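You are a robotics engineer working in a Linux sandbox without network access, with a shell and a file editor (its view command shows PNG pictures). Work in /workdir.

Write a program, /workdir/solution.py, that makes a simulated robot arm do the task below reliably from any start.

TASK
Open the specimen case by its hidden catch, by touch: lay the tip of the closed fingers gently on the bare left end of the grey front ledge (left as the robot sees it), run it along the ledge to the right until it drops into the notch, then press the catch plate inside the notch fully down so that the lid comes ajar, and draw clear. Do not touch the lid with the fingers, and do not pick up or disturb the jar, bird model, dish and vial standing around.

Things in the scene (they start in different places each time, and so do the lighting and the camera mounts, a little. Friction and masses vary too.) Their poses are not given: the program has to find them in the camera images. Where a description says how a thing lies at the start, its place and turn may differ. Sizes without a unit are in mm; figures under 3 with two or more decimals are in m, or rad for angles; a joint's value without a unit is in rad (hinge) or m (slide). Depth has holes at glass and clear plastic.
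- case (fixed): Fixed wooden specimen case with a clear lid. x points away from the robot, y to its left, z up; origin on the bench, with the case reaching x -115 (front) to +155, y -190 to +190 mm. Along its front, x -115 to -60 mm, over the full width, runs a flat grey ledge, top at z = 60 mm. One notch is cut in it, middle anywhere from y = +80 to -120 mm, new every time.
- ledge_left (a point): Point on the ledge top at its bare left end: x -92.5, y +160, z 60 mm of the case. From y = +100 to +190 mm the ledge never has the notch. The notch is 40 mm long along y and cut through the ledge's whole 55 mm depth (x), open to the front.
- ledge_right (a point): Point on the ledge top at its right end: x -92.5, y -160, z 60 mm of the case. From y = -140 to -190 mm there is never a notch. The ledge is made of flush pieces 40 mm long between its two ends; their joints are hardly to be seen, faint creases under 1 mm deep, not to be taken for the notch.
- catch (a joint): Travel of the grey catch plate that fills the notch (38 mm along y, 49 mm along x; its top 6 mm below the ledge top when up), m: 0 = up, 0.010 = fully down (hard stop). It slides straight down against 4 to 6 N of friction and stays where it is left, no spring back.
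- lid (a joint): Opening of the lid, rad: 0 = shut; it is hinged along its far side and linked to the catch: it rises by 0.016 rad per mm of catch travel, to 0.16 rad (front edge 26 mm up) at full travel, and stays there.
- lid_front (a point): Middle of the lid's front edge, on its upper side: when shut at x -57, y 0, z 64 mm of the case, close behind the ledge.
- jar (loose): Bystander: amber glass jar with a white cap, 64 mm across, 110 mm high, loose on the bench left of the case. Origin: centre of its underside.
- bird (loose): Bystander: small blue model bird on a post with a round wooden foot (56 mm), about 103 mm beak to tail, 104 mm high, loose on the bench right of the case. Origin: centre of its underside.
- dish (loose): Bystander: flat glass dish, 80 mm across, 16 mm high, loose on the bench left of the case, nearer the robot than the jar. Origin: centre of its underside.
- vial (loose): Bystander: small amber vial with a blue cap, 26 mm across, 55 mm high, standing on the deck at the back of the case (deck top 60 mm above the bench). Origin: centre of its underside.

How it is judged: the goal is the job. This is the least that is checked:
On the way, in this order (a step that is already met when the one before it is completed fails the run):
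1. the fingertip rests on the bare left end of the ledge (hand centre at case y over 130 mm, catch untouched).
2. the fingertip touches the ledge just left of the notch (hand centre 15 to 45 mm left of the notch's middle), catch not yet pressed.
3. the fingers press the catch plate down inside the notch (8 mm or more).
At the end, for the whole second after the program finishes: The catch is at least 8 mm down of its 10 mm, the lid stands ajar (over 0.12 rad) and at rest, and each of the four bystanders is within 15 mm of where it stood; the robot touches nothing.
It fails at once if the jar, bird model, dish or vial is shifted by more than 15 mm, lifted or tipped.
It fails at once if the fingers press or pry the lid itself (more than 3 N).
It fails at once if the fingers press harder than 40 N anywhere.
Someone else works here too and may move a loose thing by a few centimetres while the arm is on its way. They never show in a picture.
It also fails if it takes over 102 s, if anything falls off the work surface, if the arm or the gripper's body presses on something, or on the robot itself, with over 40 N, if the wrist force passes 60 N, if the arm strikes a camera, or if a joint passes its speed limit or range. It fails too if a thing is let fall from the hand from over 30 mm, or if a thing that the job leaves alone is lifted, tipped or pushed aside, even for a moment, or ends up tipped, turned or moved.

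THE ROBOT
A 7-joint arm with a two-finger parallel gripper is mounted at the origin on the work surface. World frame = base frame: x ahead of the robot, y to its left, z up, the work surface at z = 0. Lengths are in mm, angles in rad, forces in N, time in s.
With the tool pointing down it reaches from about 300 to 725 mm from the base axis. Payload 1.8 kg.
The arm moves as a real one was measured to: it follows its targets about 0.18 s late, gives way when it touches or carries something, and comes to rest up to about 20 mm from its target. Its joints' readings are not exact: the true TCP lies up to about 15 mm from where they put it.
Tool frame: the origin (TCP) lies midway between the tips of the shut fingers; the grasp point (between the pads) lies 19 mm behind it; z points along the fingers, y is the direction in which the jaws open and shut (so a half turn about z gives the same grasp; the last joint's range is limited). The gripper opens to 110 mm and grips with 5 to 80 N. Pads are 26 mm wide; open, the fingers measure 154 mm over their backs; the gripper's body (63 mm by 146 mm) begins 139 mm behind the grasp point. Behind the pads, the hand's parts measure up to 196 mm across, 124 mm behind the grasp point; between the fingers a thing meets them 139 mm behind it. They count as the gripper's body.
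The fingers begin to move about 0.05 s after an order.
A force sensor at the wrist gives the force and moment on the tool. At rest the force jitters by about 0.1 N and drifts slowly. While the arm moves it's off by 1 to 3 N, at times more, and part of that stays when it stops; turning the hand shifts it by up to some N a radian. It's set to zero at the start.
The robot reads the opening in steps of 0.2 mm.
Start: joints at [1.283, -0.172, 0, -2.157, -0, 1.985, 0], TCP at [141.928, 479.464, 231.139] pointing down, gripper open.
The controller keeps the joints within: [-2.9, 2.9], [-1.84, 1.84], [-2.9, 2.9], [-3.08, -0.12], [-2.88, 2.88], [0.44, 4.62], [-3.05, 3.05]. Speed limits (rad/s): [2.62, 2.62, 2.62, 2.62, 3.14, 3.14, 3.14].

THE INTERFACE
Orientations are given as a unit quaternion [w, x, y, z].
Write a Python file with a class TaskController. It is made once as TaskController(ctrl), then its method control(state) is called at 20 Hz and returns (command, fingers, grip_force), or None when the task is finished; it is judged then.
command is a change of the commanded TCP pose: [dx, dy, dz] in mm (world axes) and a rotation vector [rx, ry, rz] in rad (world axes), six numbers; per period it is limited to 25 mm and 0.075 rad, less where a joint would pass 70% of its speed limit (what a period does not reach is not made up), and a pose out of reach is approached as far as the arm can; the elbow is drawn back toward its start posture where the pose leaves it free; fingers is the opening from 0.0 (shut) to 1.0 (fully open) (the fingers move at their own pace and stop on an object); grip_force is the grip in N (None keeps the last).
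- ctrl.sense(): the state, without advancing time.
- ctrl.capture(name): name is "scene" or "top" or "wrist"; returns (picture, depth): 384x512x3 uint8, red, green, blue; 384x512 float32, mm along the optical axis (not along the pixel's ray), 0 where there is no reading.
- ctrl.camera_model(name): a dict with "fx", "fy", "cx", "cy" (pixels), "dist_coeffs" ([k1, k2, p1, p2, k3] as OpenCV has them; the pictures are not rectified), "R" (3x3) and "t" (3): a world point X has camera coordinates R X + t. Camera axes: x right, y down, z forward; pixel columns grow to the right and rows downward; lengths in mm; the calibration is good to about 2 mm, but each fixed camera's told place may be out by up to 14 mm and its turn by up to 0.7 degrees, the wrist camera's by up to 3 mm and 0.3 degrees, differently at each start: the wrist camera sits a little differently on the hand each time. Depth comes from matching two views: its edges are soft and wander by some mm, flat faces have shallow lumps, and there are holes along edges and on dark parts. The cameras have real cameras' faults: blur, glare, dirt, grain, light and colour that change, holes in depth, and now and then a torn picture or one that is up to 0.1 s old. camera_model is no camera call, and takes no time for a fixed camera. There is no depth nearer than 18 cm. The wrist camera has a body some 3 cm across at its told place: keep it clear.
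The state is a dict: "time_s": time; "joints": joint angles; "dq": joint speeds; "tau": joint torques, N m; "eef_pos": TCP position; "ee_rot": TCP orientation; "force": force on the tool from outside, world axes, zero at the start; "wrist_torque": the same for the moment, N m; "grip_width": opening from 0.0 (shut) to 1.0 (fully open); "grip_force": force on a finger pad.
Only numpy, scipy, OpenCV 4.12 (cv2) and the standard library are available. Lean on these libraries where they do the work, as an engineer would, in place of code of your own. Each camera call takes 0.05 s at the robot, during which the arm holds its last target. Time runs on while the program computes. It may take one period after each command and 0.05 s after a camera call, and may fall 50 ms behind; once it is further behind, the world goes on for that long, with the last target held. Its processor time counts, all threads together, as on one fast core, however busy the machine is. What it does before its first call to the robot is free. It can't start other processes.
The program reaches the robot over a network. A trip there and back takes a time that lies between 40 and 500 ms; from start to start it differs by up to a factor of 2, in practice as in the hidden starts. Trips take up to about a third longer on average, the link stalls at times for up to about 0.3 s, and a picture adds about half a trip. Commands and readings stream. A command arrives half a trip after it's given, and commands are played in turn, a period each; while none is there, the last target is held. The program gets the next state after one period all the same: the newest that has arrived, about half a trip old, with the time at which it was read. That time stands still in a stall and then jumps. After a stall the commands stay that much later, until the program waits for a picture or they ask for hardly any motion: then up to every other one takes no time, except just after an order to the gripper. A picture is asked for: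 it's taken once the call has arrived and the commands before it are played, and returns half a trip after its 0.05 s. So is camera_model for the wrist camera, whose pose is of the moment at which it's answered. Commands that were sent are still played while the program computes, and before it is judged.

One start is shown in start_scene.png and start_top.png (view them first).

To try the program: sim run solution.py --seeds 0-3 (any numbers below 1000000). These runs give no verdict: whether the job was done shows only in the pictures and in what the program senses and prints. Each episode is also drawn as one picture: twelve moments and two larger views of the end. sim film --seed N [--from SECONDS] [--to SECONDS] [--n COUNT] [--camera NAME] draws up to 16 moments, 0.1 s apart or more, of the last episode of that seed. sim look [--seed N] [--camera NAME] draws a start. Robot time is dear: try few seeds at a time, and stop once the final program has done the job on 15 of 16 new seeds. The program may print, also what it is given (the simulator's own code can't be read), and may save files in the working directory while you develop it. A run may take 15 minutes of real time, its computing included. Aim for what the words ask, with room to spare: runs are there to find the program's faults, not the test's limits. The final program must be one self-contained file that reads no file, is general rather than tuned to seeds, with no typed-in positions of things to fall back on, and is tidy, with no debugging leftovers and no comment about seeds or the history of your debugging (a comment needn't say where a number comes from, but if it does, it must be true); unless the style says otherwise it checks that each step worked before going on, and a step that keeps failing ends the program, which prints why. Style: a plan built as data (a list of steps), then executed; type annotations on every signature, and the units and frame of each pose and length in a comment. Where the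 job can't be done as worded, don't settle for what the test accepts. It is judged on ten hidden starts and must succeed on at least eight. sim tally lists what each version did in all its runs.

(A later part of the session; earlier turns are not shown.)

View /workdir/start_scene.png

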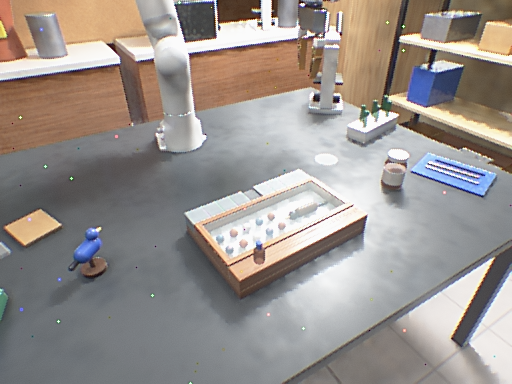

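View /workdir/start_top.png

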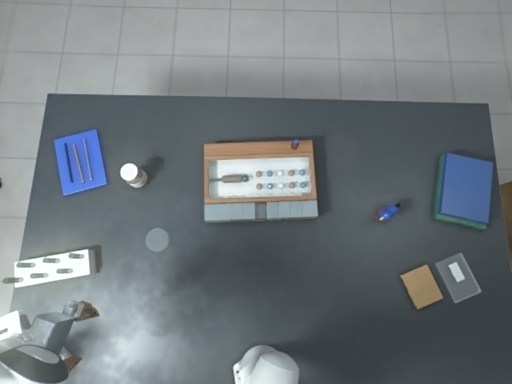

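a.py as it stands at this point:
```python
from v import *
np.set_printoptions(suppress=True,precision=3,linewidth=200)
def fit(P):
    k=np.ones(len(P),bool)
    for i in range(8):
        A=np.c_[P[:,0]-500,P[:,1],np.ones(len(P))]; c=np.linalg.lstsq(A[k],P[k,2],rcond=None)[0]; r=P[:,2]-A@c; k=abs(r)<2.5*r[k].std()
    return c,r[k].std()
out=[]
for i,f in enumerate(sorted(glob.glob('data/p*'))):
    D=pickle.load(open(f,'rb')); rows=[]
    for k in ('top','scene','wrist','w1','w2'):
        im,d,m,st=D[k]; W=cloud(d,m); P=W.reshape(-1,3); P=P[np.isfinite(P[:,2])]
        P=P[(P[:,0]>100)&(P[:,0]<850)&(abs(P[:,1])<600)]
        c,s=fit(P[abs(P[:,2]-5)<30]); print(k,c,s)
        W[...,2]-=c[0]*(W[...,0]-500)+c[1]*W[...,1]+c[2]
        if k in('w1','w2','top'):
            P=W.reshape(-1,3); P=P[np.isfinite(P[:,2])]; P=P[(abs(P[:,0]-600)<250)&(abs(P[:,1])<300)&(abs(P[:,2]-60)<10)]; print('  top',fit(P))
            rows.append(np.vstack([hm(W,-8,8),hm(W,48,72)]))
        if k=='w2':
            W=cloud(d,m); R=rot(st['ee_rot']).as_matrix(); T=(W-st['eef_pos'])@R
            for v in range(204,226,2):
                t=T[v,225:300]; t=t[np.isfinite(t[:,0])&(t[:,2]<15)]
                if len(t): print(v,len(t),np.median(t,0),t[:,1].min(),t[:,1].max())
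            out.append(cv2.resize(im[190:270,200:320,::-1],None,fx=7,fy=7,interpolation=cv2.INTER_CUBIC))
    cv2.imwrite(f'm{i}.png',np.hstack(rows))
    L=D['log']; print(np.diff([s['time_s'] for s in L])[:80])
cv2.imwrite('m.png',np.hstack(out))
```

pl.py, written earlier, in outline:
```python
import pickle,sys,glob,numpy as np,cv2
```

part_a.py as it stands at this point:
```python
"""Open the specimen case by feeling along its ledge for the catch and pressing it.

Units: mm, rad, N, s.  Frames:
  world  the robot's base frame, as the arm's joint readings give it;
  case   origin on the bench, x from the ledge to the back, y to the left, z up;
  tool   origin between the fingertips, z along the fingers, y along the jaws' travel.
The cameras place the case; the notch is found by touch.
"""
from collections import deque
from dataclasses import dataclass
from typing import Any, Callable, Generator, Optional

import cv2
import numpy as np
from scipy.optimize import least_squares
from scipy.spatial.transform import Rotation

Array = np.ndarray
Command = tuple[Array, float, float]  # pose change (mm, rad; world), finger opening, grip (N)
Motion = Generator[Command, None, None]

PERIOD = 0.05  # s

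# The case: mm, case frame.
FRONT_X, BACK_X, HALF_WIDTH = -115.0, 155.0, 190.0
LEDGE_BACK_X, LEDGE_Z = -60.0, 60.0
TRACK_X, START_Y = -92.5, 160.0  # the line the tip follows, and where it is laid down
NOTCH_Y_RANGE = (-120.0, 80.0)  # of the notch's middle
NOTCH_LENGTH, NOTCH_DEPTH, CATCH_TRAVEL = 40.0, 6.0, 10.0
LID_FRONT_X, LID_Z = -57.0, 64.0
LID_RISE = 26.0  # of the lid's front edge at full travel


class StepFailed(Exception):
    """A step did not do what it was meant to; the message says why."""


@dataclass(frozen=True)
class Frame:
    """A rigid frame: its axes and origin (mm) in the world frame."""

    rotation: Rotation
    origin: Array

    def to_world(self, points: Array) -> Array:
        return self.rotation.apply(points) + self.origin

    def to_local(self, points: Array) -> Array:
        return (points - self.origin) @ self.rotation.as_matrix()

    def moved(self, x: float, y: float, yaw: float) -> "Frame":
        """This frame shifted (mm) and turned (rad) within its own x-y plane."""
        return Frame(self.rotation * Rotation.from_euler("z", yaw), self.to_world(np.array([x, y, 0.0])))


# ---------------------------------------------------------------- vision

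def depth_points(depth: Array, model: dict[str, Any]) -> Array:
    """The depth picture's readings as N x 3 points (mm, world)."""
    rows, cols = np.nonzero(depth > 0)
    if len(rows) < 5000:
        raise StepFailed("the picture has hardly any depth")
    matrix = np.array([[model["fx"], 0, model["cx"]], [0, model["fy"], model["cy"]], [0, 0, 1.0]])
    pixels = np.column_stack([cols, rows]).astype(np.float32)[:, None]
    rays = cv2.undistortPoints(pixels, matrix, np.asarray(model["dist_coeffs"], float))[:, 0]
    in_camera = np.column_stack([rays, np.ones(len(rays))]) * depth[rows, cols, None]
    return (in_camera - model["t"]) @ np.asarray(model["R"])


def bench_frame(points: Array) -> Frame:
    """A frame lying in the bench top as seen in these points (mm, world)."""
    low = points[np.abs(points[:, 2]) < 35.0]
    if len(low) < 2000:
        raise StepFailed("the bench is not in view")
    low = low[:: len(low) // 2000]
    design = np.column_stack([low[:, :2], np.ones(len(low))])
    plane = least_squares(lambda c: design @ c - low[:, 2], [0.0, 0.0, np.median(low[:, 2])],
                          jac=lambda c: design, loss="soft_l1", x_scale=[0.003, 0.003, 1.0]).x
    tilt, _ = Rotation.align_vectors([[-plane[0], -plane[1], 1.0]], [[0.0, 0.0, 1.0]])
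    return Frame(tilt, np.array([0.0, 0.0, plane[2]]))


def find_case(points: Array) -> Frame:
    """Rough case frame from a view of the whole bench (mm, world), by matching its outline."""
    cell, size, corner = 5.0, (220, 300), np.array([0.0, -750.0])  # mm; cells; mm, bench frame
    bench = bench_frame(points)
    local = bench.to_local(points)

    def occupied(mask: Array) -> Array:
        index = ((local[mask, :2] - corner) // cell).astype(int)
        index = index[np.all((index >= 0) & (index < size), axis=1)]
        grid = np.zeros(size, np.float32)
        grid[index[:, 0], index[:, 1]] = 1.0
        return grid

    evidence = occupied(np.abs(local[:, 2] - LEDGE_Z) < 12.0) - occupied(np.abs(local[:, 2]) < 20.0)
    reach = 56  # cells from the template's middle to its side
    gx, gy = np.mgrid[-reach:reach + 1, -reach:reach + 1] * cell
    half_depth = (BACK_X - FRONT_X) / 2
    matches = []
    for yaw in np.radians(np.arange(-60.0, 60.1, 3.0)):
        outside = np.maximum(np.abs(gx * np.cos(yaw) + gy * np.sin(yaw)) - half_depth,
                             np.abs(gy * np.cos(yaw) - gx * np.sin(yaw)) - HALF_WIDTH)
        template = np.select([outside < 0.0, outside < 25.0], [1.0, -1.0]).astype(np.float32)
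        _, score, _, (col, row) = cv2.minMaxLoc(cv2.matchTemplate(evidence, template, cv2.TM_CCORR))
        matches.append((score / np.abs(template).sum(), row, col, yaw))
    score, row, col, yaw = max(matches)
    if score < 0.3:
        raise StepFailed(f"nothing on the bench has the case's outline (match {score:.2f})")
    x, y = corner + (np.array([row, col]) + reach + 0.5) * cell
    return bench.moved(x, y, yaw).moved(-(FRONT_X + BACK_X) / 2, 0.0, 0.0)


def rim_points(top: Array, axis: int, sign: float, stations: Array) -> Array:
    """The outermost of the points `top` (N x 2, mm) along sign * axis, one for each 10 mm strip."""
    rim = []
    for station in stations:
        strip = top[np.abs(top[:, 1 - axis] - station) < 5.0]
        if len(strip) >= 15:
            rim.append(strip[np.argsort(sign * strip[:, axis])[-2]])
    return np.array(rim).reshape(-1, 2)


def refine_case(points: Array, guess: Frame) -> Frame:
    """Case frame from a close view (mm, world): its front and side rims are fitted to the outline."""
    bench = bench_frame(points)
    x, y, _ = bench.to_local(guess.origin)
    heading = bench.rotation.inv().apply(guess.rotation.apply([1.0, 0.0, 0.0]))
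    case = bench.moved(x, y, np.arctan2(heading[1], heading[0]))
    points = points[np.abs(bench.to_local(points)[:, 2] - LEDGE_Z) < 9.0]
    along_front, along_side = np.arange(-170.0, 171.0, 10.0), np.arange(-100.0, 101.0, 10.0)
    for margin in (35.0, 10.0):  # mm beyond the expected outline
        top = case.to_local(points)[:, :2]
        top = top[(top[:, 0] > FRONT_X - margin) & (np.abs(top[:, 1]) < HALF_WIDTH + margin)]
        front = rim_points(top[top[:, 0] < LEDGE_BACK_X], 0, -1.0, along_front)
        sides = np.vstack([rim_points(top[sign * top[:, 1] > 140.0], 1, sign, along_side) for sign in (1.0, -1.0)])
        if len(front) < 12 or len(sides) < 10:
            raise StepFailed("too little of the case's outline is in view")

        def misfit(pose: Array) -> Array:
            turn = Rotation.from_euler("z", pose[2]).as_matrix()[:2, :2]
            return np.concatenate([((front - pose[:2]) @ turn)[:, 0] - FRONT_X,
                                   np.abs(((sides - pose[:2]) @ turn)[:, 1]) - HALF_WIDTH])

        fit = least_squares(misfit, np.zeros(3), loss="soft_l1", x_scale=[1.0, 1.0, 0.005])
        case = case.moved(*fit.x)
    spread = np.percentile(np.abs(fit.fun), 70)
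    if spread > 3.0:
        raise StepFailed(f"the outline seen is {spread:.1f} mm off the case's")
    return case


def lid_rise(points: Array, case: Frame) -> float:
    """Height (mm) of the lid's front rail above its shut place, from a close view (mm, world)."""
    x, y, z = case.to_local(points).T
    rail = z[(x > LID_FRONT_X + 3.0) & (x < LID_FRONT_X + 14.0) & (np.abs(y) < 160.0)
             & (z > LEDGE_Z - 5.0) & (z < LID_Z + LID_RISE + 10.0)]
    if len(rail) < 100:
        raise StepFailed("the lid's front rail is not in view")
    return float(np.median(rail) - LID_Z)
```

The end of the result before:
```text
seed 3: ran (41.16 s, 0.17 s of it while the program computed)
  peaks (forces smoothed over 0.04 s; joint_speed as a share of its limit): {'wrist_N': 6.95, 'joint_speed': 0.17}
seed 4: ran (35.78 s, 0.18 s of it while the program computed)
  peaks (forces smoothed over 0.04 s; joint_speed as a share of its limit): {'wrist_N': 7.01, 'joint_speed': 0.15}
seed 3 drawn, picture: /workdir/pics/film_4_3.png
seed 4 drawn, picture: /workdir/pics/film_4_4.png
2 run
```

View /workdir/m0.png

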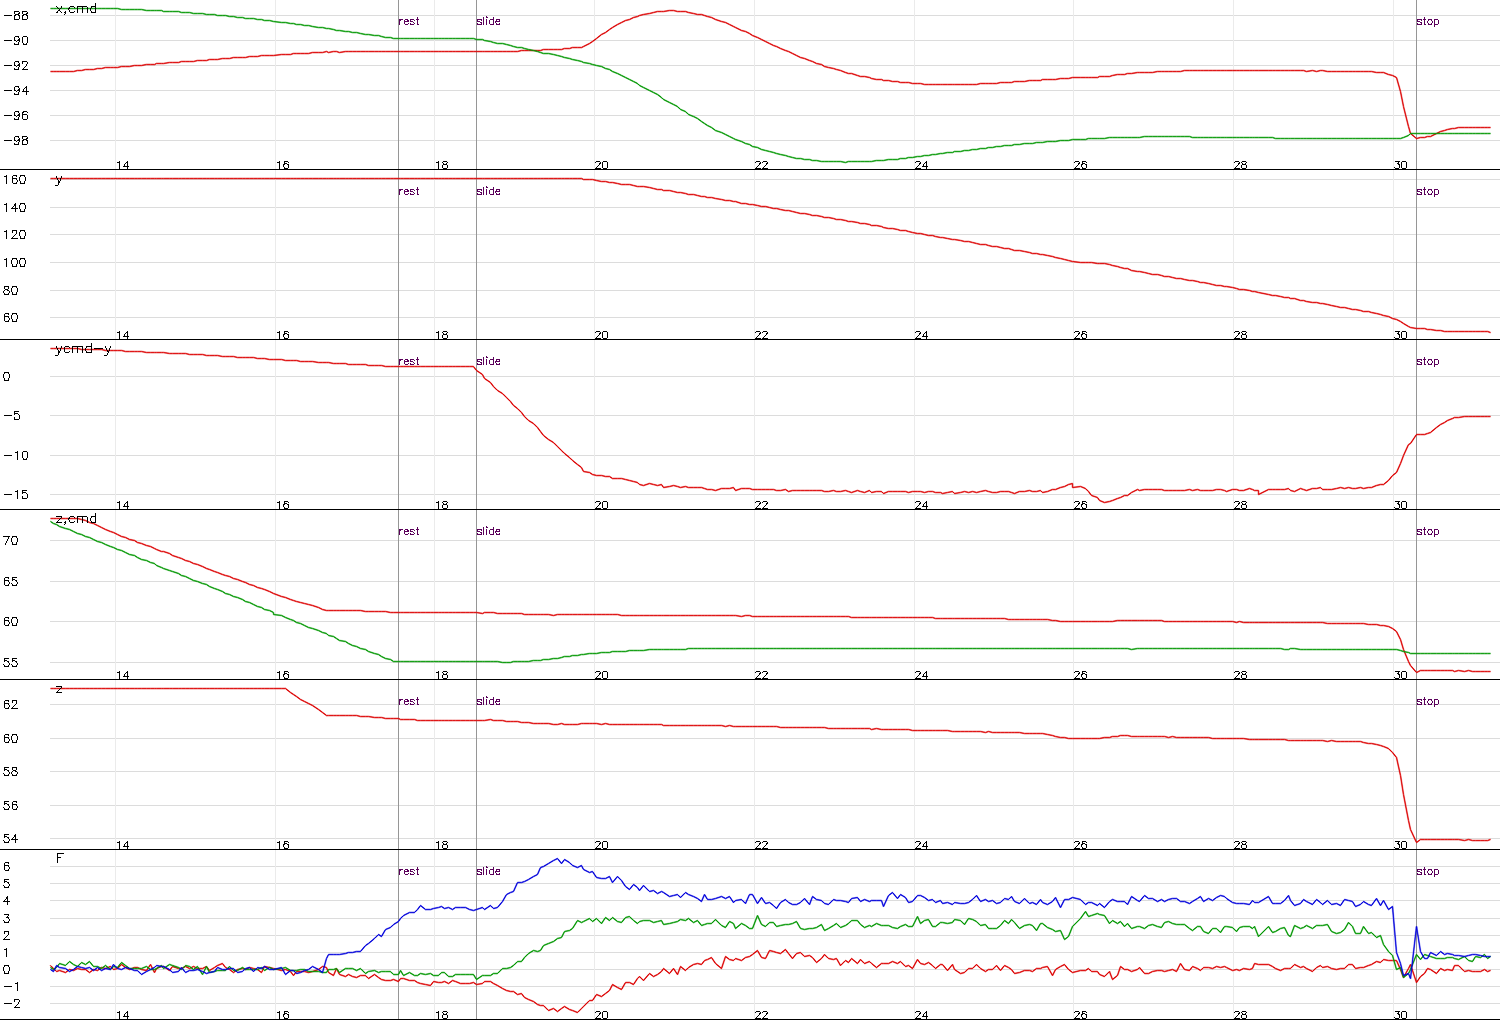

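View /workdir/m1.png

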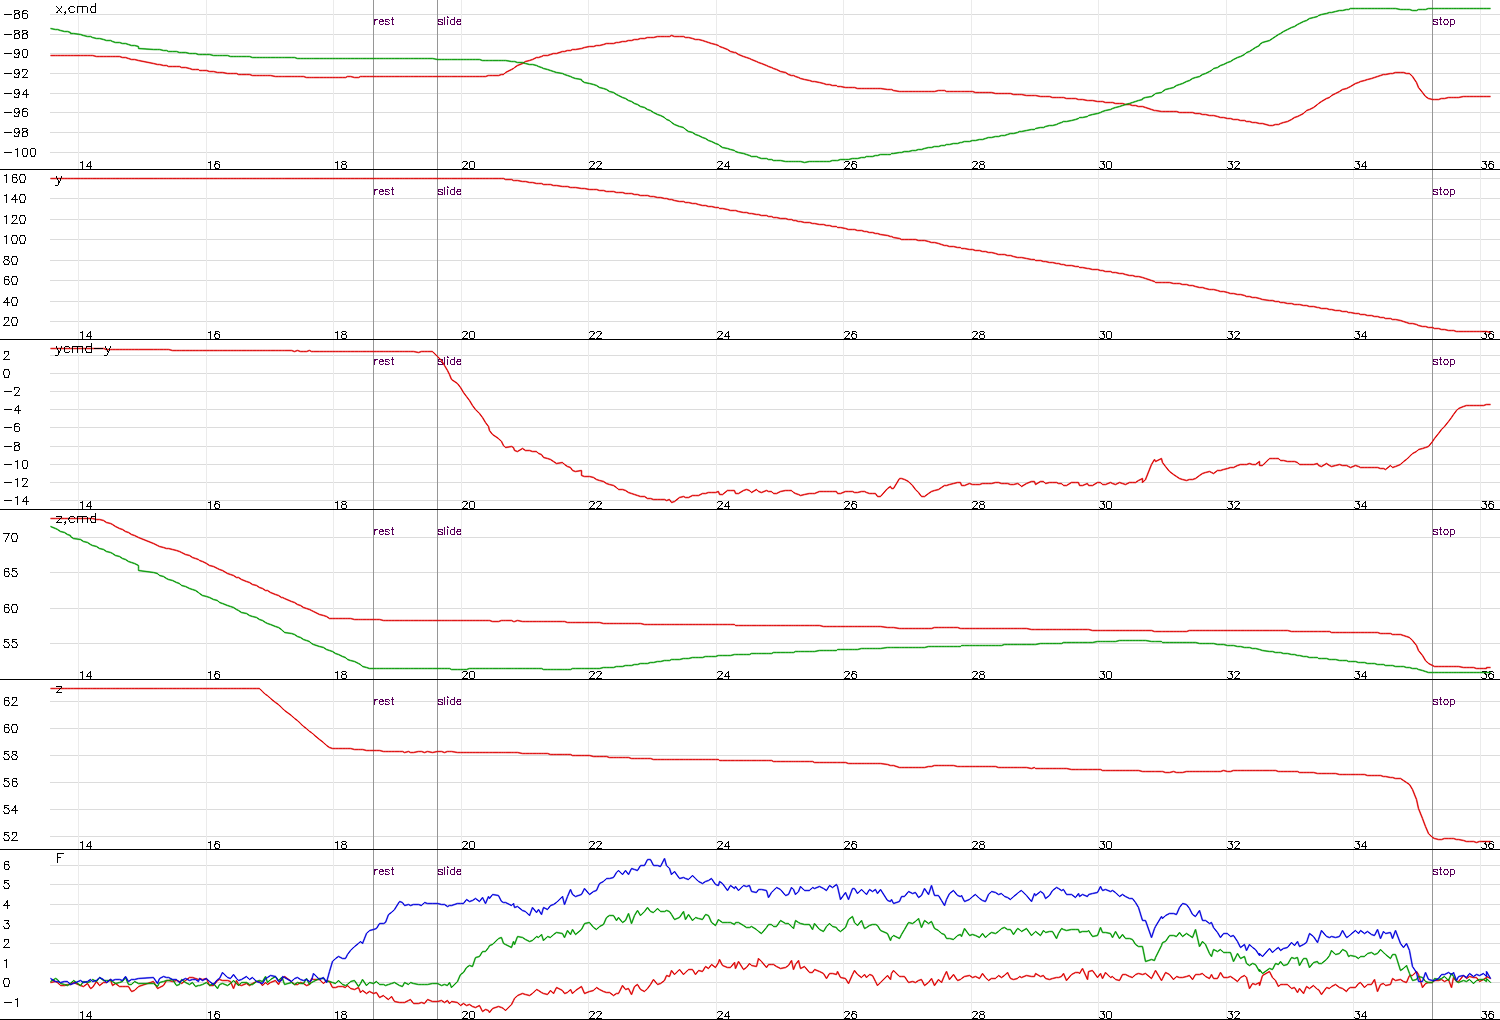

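```bash
cd /workdir; python3 - <<'E'
a=open('part_a.py').read()
a=a.replace('''def refine_case(points: Array, guess: Frame) -> Frame:
    """Case frame from a close view (mm, world): its front and side rims are fitted to the outline."""
    bench = bench_frame(points)
    x, y, _ = bench.to_local(guess.origin)
    heading = bench.rotation.inv().apply(guess.rotation.apply([1.0, 0.0, 0.0]))
    case = bench.moved(x, y, np.arctan2(heading[1], heading[0]))
    points = points[np.abs(bench.to_local(points)[:, 2] - LEDGE_Z) < 9.0]
''','''def seated(frame: Frame, points: Array) -> Frame:
    """The frame set down on the bench as these points (mm, world) show it."""
    bench = bench_frame(points)
    x, y, _ = bench.to_local(frame.origin)
    heading = bench.rotation.inv().apply(frame.rotation.apply([1.0, 0.0, 0.0]))
    return bench.moved(x, y, np.arctan2(heading[1], heading[0]))


def refine_case(points: Array, guess: Frame) -> Frame:
    """Case frame from a close view (mm, world): its front and side rims are fitted to the outline."""
    case = seated(guess, points)
    points = points[np.abs(case.to_local(points)[:, 2] - LEDGE_Z) < 9.0]
''').replace("(35.0, 10.0)","(22.0, 8.0)")
a=a.replace('''    x, y, z = case.to_local(points).T
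    rail = z[(x > LID_FRONT_X + 3.0) & (x < LID_FRONT_X + 14.0) & (np.abs(y) < 160.0)
             & (z > LEDGE_Z - 5.0) & (z < LID_Z + LID_RISE + 10.0)]
''','''    x, y, z = seated(case, points).to_local(points).T
    rail = z[(x > LID_FRONT_X - 5.0) & (x < LID_FRONT_X + 25.0) & (np.abs(y) < 160.0)
             & (z > LID_Z - 2.0) & (z < LID_Z + LID_RISE + 10.0)]
''')
a=a.replace('''PERIOD = 0.05  # s
''','''PERIOD = 0.05  # s
DEADLINE = 95.0  # s; leaves time to lift the hand before the limit
MAX_TRIES = 3  # for each step
''')
a=a.replace('''at full travel

''','''at full travel

# Places of the fingertip: mm, case frame.
SURVEY = (-130.0, 60.0, 220.0)
ABOVE_START = (TRACK_X, START_Y, LEDGE_Z + 35.0)
CLEAR_X, CLEAR_Z = -125.0, 170.0
HOVER = 14.0  # mm above a surface, from where the tip feels its way down
TOOL_DOWN = Rotation.from_euler("x", np.pi)  # tool in the case frame: jaws along the ledge

# Touch.  The gains are low because the arm answers about half a second late.
GRIP = 15.0  # N, holds the fingers shut
SLIDE_FORCE, PLATE_FORCE, PRESS_FORCE = 4.0, 2.0, 14.0  # N, downward
FORCE_LIMIT_FREE, FORCE_LIMIT_TOUCH = 12.0, 24.0  # N, at the wrist
TRAVEL_SPEED, APPROACH_SPEED = 150.0, 70.0  # mm/s, mean
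SLIDE_SPEED, FEEL_SPEED, PRESS_SPEED = 11.0, 4.0, 7.0  # mm/s
POSITION_GAIN = 1.0  # mm/s for each mm of error
FORCE_GAIN = 1.2  # mm/s for each N of error
TRACK_TOLERANCE = 13.0  # mm across the ledge; within it the fingers are clear of the lid
DROP = 3.0  # mm; deeper than a crease, shallower than the notch
EDGE_SINK, EDGE_OVERRUN = 1.5, 2.0  # mm the tip has sunk when it is this many mm past the notch's edge

''',1)
b='''
# ---------------------------------------------------------------- motion

class Arm:
    """Motion with the fingers shut.  Each motion yields one command a period."""

    def __init__(self) -> None:
        self.state: dict[str, Any] = {}
        self.force_zero = np.zeros(3)  # N, world
        self.recent: deque[dict[str, Any]] = deque(maxlen=40)

    def update(self, state: dict[str, Any]) -> None:
        self.state = state
        self.recent.append(state)

    @property
    def time(self) -> float:
        return float(self.state["time_s"])

    @property
    def tip(self) -> Array:
        """The fingertip (mm, world)."""
        return np.array(self.state["eef_pos"], float)

    @property
    def orientation(self) -> Rotation:
        """The tool's axes (world)."""
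        return Rotation.from_quat(np.roll(self.state["ee_rot"], -1))

    def latest(self, key: str, span: float) -> Array:
        """The readings of `key` over the last `span` s."""
        return np.array([state[key] for state in self.recent if state["time_s"] >= self.time - span])

    @property
    def force(self) -> Array:
        """Smoothed force on the tool (N, world)."""
        return self.latest("force", 0.12).mean(axis=0) - self.force_zero

    def zero_force(self) -> None:
        self.force_zero = self.latest("force", 0.3).mean(axis=0)

    def step(self, shift: Array, turn: Array, force_limit: float) -> Motion:
        """Shift (mm, world) and turn (rad, world) the target, unless the force is over the limit (N)."""
        load = np.linalg.norm(self.force)
        if load > force_limit:
            raise StepFailed(f"unexpected force of {load:.0f} N")
        yield np.concatenate([shift, turn]), 0.0, GRIP

    def glide(self, shift: Array, turn: Array, speed: float, force_limit: float) -> Motion:
        """A smooth shift (mm, world) and turn (rad, world) at a mean speed (mm/s)."""
        duration = max(np.linalg.norm(shift) / speed, np.linalg.norm(turn) / 0.5, 0.6)
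        phase = np.linspace(0.0, np.pi, int(duration / PERIOD) + 1)
        for share in np.diff(-np.cos(phase) / 2):
            yield from self.step(share * shift, share * turn, force_limit)

    def come_to_rest(self, force_limit: float) -> Motion:
        """Hold the target until the tip is still."""
        start = self.time
        while self.time < start + 0.5 or np.ptp(self.latest("eef_pos", 0.3), axis=0).max() > 0.4:
            if self.time > start + 4.0:
                raise StepFailed("the arm does not come to rest")
            yield from self.step(np.zeros(3), np.zeros(3), force_limit)

    def move(self, goal: Array, orientation: Rotation, speed: float, tolerance: float) -> Motion:
        """Take the tip through free space to within `tolerance` (mm) of `goal` (mm, world), at `speed` (mm/s)."""
        turn = (orientation * self.orientation.inv()).as_rotvec()
        yield from self.glide(goal - self.tip, turn, speed, FORCE_LIMIT_FREE)
        yield from self.come_to_rest(FORCE_LIMIT_FREE)
        start = self.time
        if np.linalg.norm(goal - self.tip) > tolerance:
            while np.linalg.norm(goal - self.tip) > tolerance:
                if self.time > start + 6.0:
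                    raise StepFailed(f"the tip stays {np.linalg.norm(goal - self.tip):.0f} mm from its goal")
                velocity = np.clip(POSITION_GAIN * (goal - self.tip), -20.0, 20.0)
                yield from self.step(velocity * PERIOD, np.zeros(3), FORCE_LIMIT_FREE)
            yield from self.come_to_rest(FORCE_LIMIT_FREE)

    def lift(self, height: float) -> Motion:
        """Raise the target straight up by `height` (mm), whatever the force."""
        yield from self.glide(np.array([0.0, 0.0, height]), np.zeros(3), APPROACH_SPEED, np.inf)
        for _ in range(int(0.6 / PERIOD)):
            yield from self.step(np.zeros(3), np.zeros(3), np.inf)


# ---------------------------------------------------------------- the job's steps

class Job:
    """The steps of the plan, and what they have learnt.  Each raises StepFailed if its check fails."""

    def __init__(self, ctrl: Any, arm: Arm) -> None:
        self.ctrl = ctrl
        self.arm = arm
        self.case: Optional[Frame] = None
        self.notch_y = np.nan  # mm, case frame: the notch's middle, as felt
        self.ledge_z = np.nan  # mm, case frame: the tip's height on the ledge beside the notch

    @property
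    def tip(self) -> Array:
        """The fingertip (mm, case frame)."""
        return self.case.to_local(self.arm.tip)

    @property
    def pressure(self) -> float:
        """Force (N) with which the tip bears down."""
        return float(self.case.rotation.inv().apply(self.arm.force)[2])

    def look(self, camera: str) -> Array:
        """What the camera sees, as points (mm, world)."""
        _, depth = self.ctrl.capture(camera)
        return depth_points(depth, self.ctrl.camera_model(camera))

    def go_to(self, place: tuple[float, float, float], speed: float, tolerance: float) -> Motion:
        """Take the tip to `place` (mm, case frame), pointing down; speed in mm/s, tolerance in mm."""
        goal = self.case.to_world(np.array(place))
        yield from self.arm.move(goal, self.case.rotation * TOOL_DOWN, speed, tolerance)

    def feel(self, goal_y: float, force: float, sink_speed: float) -> Motion:
        """One period on the track: toward `goal_y` (mm, case frame), bearing down with `force` (N).

        The target sinks no faster than `sink_speed` (mm/s).
        """
        x, y, _ = self.tip
        if abs(x - TRACK_X) > TRACK_TOLERANCE:
            raise StepFailed(f"the tip has strayed {x - TRACK_X:+.0f} mm across the ledge")
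        velocity = [POSITION_GAIN * (TRACK_X - x),
                    np.clip(POSITION_GAIN * (goal_y - y), -SLIDE_SPEED, SLIDE_SPEED),
                    max(FORCE_GAIN * (self.pressure - force), -sink_speed)]
        yield from self.arm.step(self.case.rotation.apply(velocity) * PERIOD, np.zeros(3), FORCE_LIMIT_TOUCH)

    def bear_down(self, y: float, force: float, speed: float, floor: float) -> Motion:
        """Sink at `speed` (mm/s) until the tip rests with about `force` (N); `y` and `floor` in mm, case frame."""
        start = loose_at = self.arm.time
        while self.arm.time < loose_at + 0.7:
            if self.tip[2] < floor or self.arm.time > start + 14.0:
                raise StepFailed("the tip meets nothing firm")
            if self.pressure < 0.75 * force or np.ptp(self.arm.latest("eef_pos", 0.2)[:, 2]) > 0.4:
                loose_at = self.arm.time
            yield from self.feel(y, force, speed)

    def locate_case(self) -> Motion:
        try:
            self.case = find_case(self.look("top"))
        except StepFailed:
            self.case = find_case(self.look("scene"))
        yield from ()

    def survey(self) -> Motion:
        yield from self.go_to(SURVEY, TRAVEL_SPEED, 25.0)
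        if self.arm.state["grip_width"] > 0.03:
            raise StepFailed("the fingers are not shut")
        points = self.look("wrist")
        self.case = refine_case(points, find_case(points))

    def line_up(self) -> Motion:
        """Fit the case again from just above the ledge, where the arm's own errors are those of the touch."""
        yield from self.go_to(ABOVE_START, APPROACH_SPEED, 8.0)
        case = refine_case(self.look("wrist"), self.case)
        start = np.array(ABOVE_START)
        shift = np.linalg.norm(case.to_world(start) - self.case.to_world(start))
        if shift > 18.0:
            raise StepFailed(f"two views of the case differ by {shift:.0f} mm")
        self.case = case

    def touch_ledge(self) -> Motion:
        yield from self.go_to((TRACK_X, START_Y, LEDGE_Z + HOVER), APPROACH_SPEED, 4.0)
        self.arm.zero_force()
        yield from self.bear_down(START_Y, SLIDE_FORCE, FEEL_SPEED, LEDGE_Z - 10.0)
        _, y, z = self.tip
        if abs(z - LEDGE_Z) > 8.0 or abs(y - START_Y) > 12.0:
            raise StepFailed(f"the tip rests at y {y:.0f}, z {z:.0f} mm, not on the ledge's left end")

    def slide_to_notch(self) -> Motion:
        """Run right until the tip is DROP below the stretch of ledge it has just crossed."""
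        trail = [self.tip]  # mm, case frame
        end_y = NOTCH_Y_RANGE[0] - NOTCH_LENGTH / 2
        timeout = self.arm.time + (START_Y - end_y) / SLIDE_SPEED + 8.0
        while self.tip[1] > end_y and self.arm.time < timeout:
            yield from self.feel(-HALF_WIDTH, SLIDE_FORCE, PRESS_SPEED)
            trail.append(self.tip)
            _, ys, zs = np.array(trail).T
            crossed = (ys > ys[-1] + 8.0) & (ys < ys[-1] + 45.0)
            if not crossed.any():
                continue
            level = np.median(zs[crossed])
            if zs[-1] < level - DROP:
                edge_y = ys[zs > level - EDGE_SINK][-1] + EDGE_OVERRUN
                self.notch_y, self.ledge_z = edge_y - NOTCH_LENGTH / 2, level
                if self.notch_y > NOTCH_Y_RANGE[1] + 15.0:
                    raise StepFailed(f"the tip dropped at y {edge_y:.0f} mm, where there is no notch")
                return
        raise StepFailed(f"no notch felt as far as y {self.tip[1]:.0f} mm")

    def centre_in_notch(self) -> Motion:
        """Go on to the notch's middle, too lightly to move the catch."""
        start = self.arm.time
        while abs(self.tip[1] - self.notch_y) > 2.5:
            if self.arm.time > start + 8.0:
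                raise StepFailed("the tip does not reach the notch's middle")
            yield from self.feel(self.notch_y, PLATE_FORCE, FEEL_SPEED)
        if self.tip[2] > self.ledge_z - DROP:
            raise StepFailed("the tip has come back up: that was not the notch")

    def press_catch(self) -> Motion:
        """Press well over the catch's friction, to its hard stop; after a lift, go back to the notch first."""
        if self.tip[2] > self.ledge_z + HOVER:
            yield from self.go_to((TRACK_X, self.notch_y, self.ledge_z + HOVER), APPROACH_SPEED, 3.0)
            self.arm.zero_force()
        stop_z = self.ledge_z - NOTCH_DEPTH - CATCH_TRAVEL
        yield from self.bear_down(self.notch_y, PRESS_FORCE, PRESS_SPEED, stop_z - 8.0)
        if self.tip[2] > stop_z + 1.5:
            raise StepFailed(f"the catch stopped {self.tip[2] - stop_z:.1f} mm short")

    def draw_clear(self) -> Motion:
        """Unload the tip, lift it out of the notch, then take it up and away from the lid."""
        start = self.arm.time
        while self.pressure > PLATE_FORCE and self.arm.time < start + 3.0:
            yield from self.feel(self.notch_y, -PLATE_FORCE, 0.0)
        rise = self.case.rotation.apply([-8.0, 0.0, 40.0])  # mm, leaning toward the notch's open front
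        yield from self.arm.glide(rise, np.zeros(3), APPROACH_SPEED / 2, FORCE_LIMIT_TOUCH)
        yield from self.arm.come_to_rest(FORCE_LIMIT_FREE)
        yield from self.go_to((CLEAR_X, self.notch_y, CLEAR_Z), APPROACH_SPEED, 25.0)

    def check_lid(self) -> Motion:
        yield from self.arm.come_to_rest(FORCE_LIMIT_FREE)
        rise = lid_rise(self.look("wrist"), self.case)
        if rise < 0.85 * LID_RISE:
            raise StepFailed(f"the lid has risen only {rise:.0f} mm")
        print(f"Done: notch felt at y {self.notch_y:.0f} mm, the lid's front rail is {rise:.0f} mm up.")


# ---------------------------------------------------------------- the plan

@dataclass(frozen=True)
class Step:
    name: str
    action: Callable[[Job], Motion]
    retry_from: str  # the step to go back to if this one fails


PLAN = [
    Step("locate the case", Job.locate_case, retry_from="locate the case"),
    Step("survey from above", Job.survey, retry_from="survey from above"),
    Step("line up", Job.line_up, retry_from="survey from above"),
    Step("touch the ledge", Job.touch_ledge, retry_from="line up"),
    Step("slide to the notch", Job.slide_to_notch, retry_from="line up"),
    Step("centre in the notch", Job.centre_in_notch, retry_from="line up"),
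    Step("press the catch", Job.press_catch, retry_from="press the catch"),
    Step("draw clear", Job.draw_clear, retry_from="draw clear"),
    Step("check the lid", Job.check_lid, retry_from="press the catch"),
]


class TaskController:
    """Executes PLAN.  After a failed step the hand is lifted and the plan resumes at an earlier step."""

    def __init__(self, ctrl: Any) -> None:
        self.arm = Arm()
        self.job = Job(ctrl, self.arm)
        self.commands = self.execute(PLAN)

    def control(self, state: dict[str, Any]) -> Optional[Command]:
        self.arm.update(state)
        return next(self.commands, None)

    def execute(self, plan: list[Step]) -> Motion:
        names = [step.name for step in plan]
        failures = dict.fromkeys(names, 0)
        index = 0
        while index < len(plan):
            step = plan[index]
            try:
                for command in step.action(self.job):
                    if self.arm.time > DEADLINE:
                        raise StepFailed("out of time")
                    yield command
                index += 1
            except StepFailed as reason:
                failures[step.name] += 1
                print(f"{self.arm.time:.1f} s: '{step.name}' failed: {reason}")
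                if self.arm.tip[2] < CLEAR_Z - 40.0:
                    yield from self.arm.lift(70.0)
                if failures[step.name] >= MAX_TRIES or self.arm.time > DEADLINE:
                    print(f"Giving up at '{step.name}': {reason}")
                    return
                index = names.index(step.retry_from)
'''
open('solution.py','w').write(a+b)
E
cat > devtail.py <<'E'

import pickle,time
_Base=TaskController
class _Ctl:
    def __init__(s,c,D): s.c=c; s.D=D
    def capture(s,n):
        r=s.c.capture(n); s.last=r; return r
    def camera_model(s,n):
        m=s.c.camera_model(n); s.D['caps'].append((n,*s.last,m,s.c.sense())); return m
class TaskController(_Base):
    def __init__(s,ctrl):
        s.D={'caps':[],'log':[]}; s.ph=''; s.p=None
        super().__init__(_Ctl(ctrl,s.D))
        def wrap(st):
            def act(job):
                s.ph=st.name
                yield from st.action(job)
                if job.case is not None: print(f'{s.arm.time:5.1f} {st.name:22s}',np.round(job.tip,1),np.round(s.arm.force,1))
                if st.name=='line up': s.D['case']=(job.case.rotation.as_matrix(),job.case.origin); print('   case',np.round(job.case.origin),np.round(job.case.rotation.as_euler('xyz',degrees=True),1))
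                if st.name in('press the catch','touch the ledge'):
                    P=job.look('wrist')
                    try:
                        c=refine_case(P,job.case); L=c.to_local(P); t=c.to_local(s.arm.tip); msg=''
                        if st.name[0]=='p':
                            q=L[(L[:,0]>-78)&(L[:,0]<-68)&(abs(L[:,1]-t[1])<50)&(abs(L[:,2]-44)<5)]
                            msg=f'plate y {np.percentile(q[:,1],[2,98]).round(1)} z {np.median(q[:,2]):.1f} felt {job.notch_y:.1f} depth {job.ledge_z-job.tip[2]:.1f}' if len(q) else 'noplate'
                        print('   seen tip',np.round(t,1),msg)
                    except StepFailed as e: print('   dev',e)
            return Step(st.name,act,st.retry_from)
        s.commands=s.execute([wrap(x) for x in PLAN])
    def control(s,st):
        if s.p is None: s.p=np.array(st['eef_pos'])
        r=super().control(st)
        s.D['log'].append((s.ph,s.p.copy(),st,s.arm.force_zero))
        if r is None: pickle.dump(s.D,open(f'data/d{int(time.time()*1000)}.pkl','wb'))
        else: s.p=s.p+r[0][:3]
        return r
E
cat > pd.py <<'E'
from pl import *
n=int(sys.argv[1])
for i,f in enumerate(sorted(glob.glob('data/d*'))[-n:]):
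    D=pickle.load(open(f,'rb')); R,o=D['case']; L=[l for l in D['log'] if l[0][:3] in('tou','sli','cen','pre','dra')]
    t=np.array([l[2]['time_s'] for l in L]); P=(np.array([l[2]['eef_pos'] for l in L])-o)@R; C=(np.array([l[1] for l in L])-o)@R; F=np.array([l[2]['force']-l[3] for l in L])@R
    s=np.array([l[0][:3]=='sli' for l in L]); low=P[:,2]<100
    print(i,o.round(),'x range',P[low,0].min().round(1),P[low,0].max().round(1),'slide Fz',np.percentile(F[s,2][:-15],[0,5,50,100]).round(1),'Fmax',np.linalg.norm(F,axis=1).max().round(1))
    cv2.imwrite(f'm{i}.png',plot([('x,cmd',[np.maximum(P[:,0],-110),np.maximum(C[:,0],-110)]),('y',[P[:,1]]),('ycmd-y',[C[:,1]-P[:,1]]),('z,cmd',[np.minimum(P[:,2],80),np.minimum(C[:,2],80)]),('F',list(F.T))],t,[l[0] for l in L],H=190))
E
cat solution.py devtail.py > dev.py; sim run dev.py --seeds 1-2; python3 pd.py 2
```

```text
seed 1: ran (45.22 s, 0.21 s of it while the program computed)
  peaks (forces smoothed over 0.04 s; joint_speed as a share of its limit): {'wrist_N': 16.02, 'joint_speed': 0.15}
  printed:
      0.0 locate the case        [-272.1  403.3  230.5] [0. 0. 0.]
      4.1 survey from above      [-142.    82.   212.2] [-0.4  0.2 -0. ]
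      7.6 line up                [-96.5 149.9  91.7] [-0.6 -0.1  0.1]
       case [529. 143.   8.] [-0.6 -1.1 15.4]
     16.1 touch the ledge        [-91.4 160.9  58.9] [-0.8 -0.7  4.4]
       seen tip [-92.3 158.4  58.9] 
     31.2 slide to the notch     [-97.6  10.7  53.5] [-0.1 -0.2 -0.4]
     32.2 centre in the notch    [-97.3   0.1  52.8] [-0.1 -0.2 -0. ]
     36.8 press the catch        [-95.1  -3.2  40.4] [-6.4 -2.3 13.4]
       dev too little of the case's outline is in view
     42.8 draw clear             [-124.5   -2.9  170.1] [ 0.  -0.1  0. ]
    Done: notch felt at y -2 mm, the lid's front rail is 25 mm up.
     43.3 check the lid          [-124.5   -2.8  170.1] [ 0.  -0.1 -0.1]
seed 2: ran (56.87 s, 0.16 s of it while the program computed)
  peaks (forces smoothed over 0.04 s; joint_speed as a share of its limit): {'wrist_N': 15.67, 'joint_speed': 0.14}
  printed:
      0.0 locate the case        [-565.1  311.4  223. ] [0. 0. 0.]
      4.6 survey from above      [-129.4   69.1  218.4] [-0.2 -0.1  0.3]
      8.2 line up                [-91.2 153.7  95.5] [-0.1 -0.2  0.1]
       case [603.  22.  10.] [ -0.6  -1.4 -14.2]
     16.8 touch the ledge        [-92.5 160.1  58.3] [-1.1 -0.1  3.6]
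       seen tip [-92.9 158.6  58.5] 
     42.6 slide to the notch     [ -96.4 -106.7   51.3] [-0.1 -0.1 -0.4]
     43.6 centre in the notch    [ -97.2 -118.    49.2] [-0.   0.3  0.2]
     48.6 press the catch        [ -94.7 -122.2   37.9] [-6.2 -1.1 13.3]
       dev too little of the case's outline is in view
     54.6 draw clear             [-124.2 -119.6  170.3] [-0.1  0.3 -0.1]
    Done: notch felt at y -120 mm, the lid's front rail is 25 mm up.
     55.1 check the lid          [-124.2 -119.7  170.2] [-0.1  0.2 -0.3]
seed 1 drawn, picture: /workdir/pics/film_6_1.png
seed 2 drawn, picture: /workdir/pics/film_6_2.png
2 run
0 [529. 143.   8.] x range -98.9 -80.4 slide Fz [3.3 3.6 4.  6.2] Fmax 16.4
1 [603.  22.  10.] x range -98.8 -82.3 slide Fz [3.2 3.5 3.9 6.8] Fmax 15.7
```

View /workdir/m0.png

View /workdir/m1.png

View /workdir/pics/film_6_2.png

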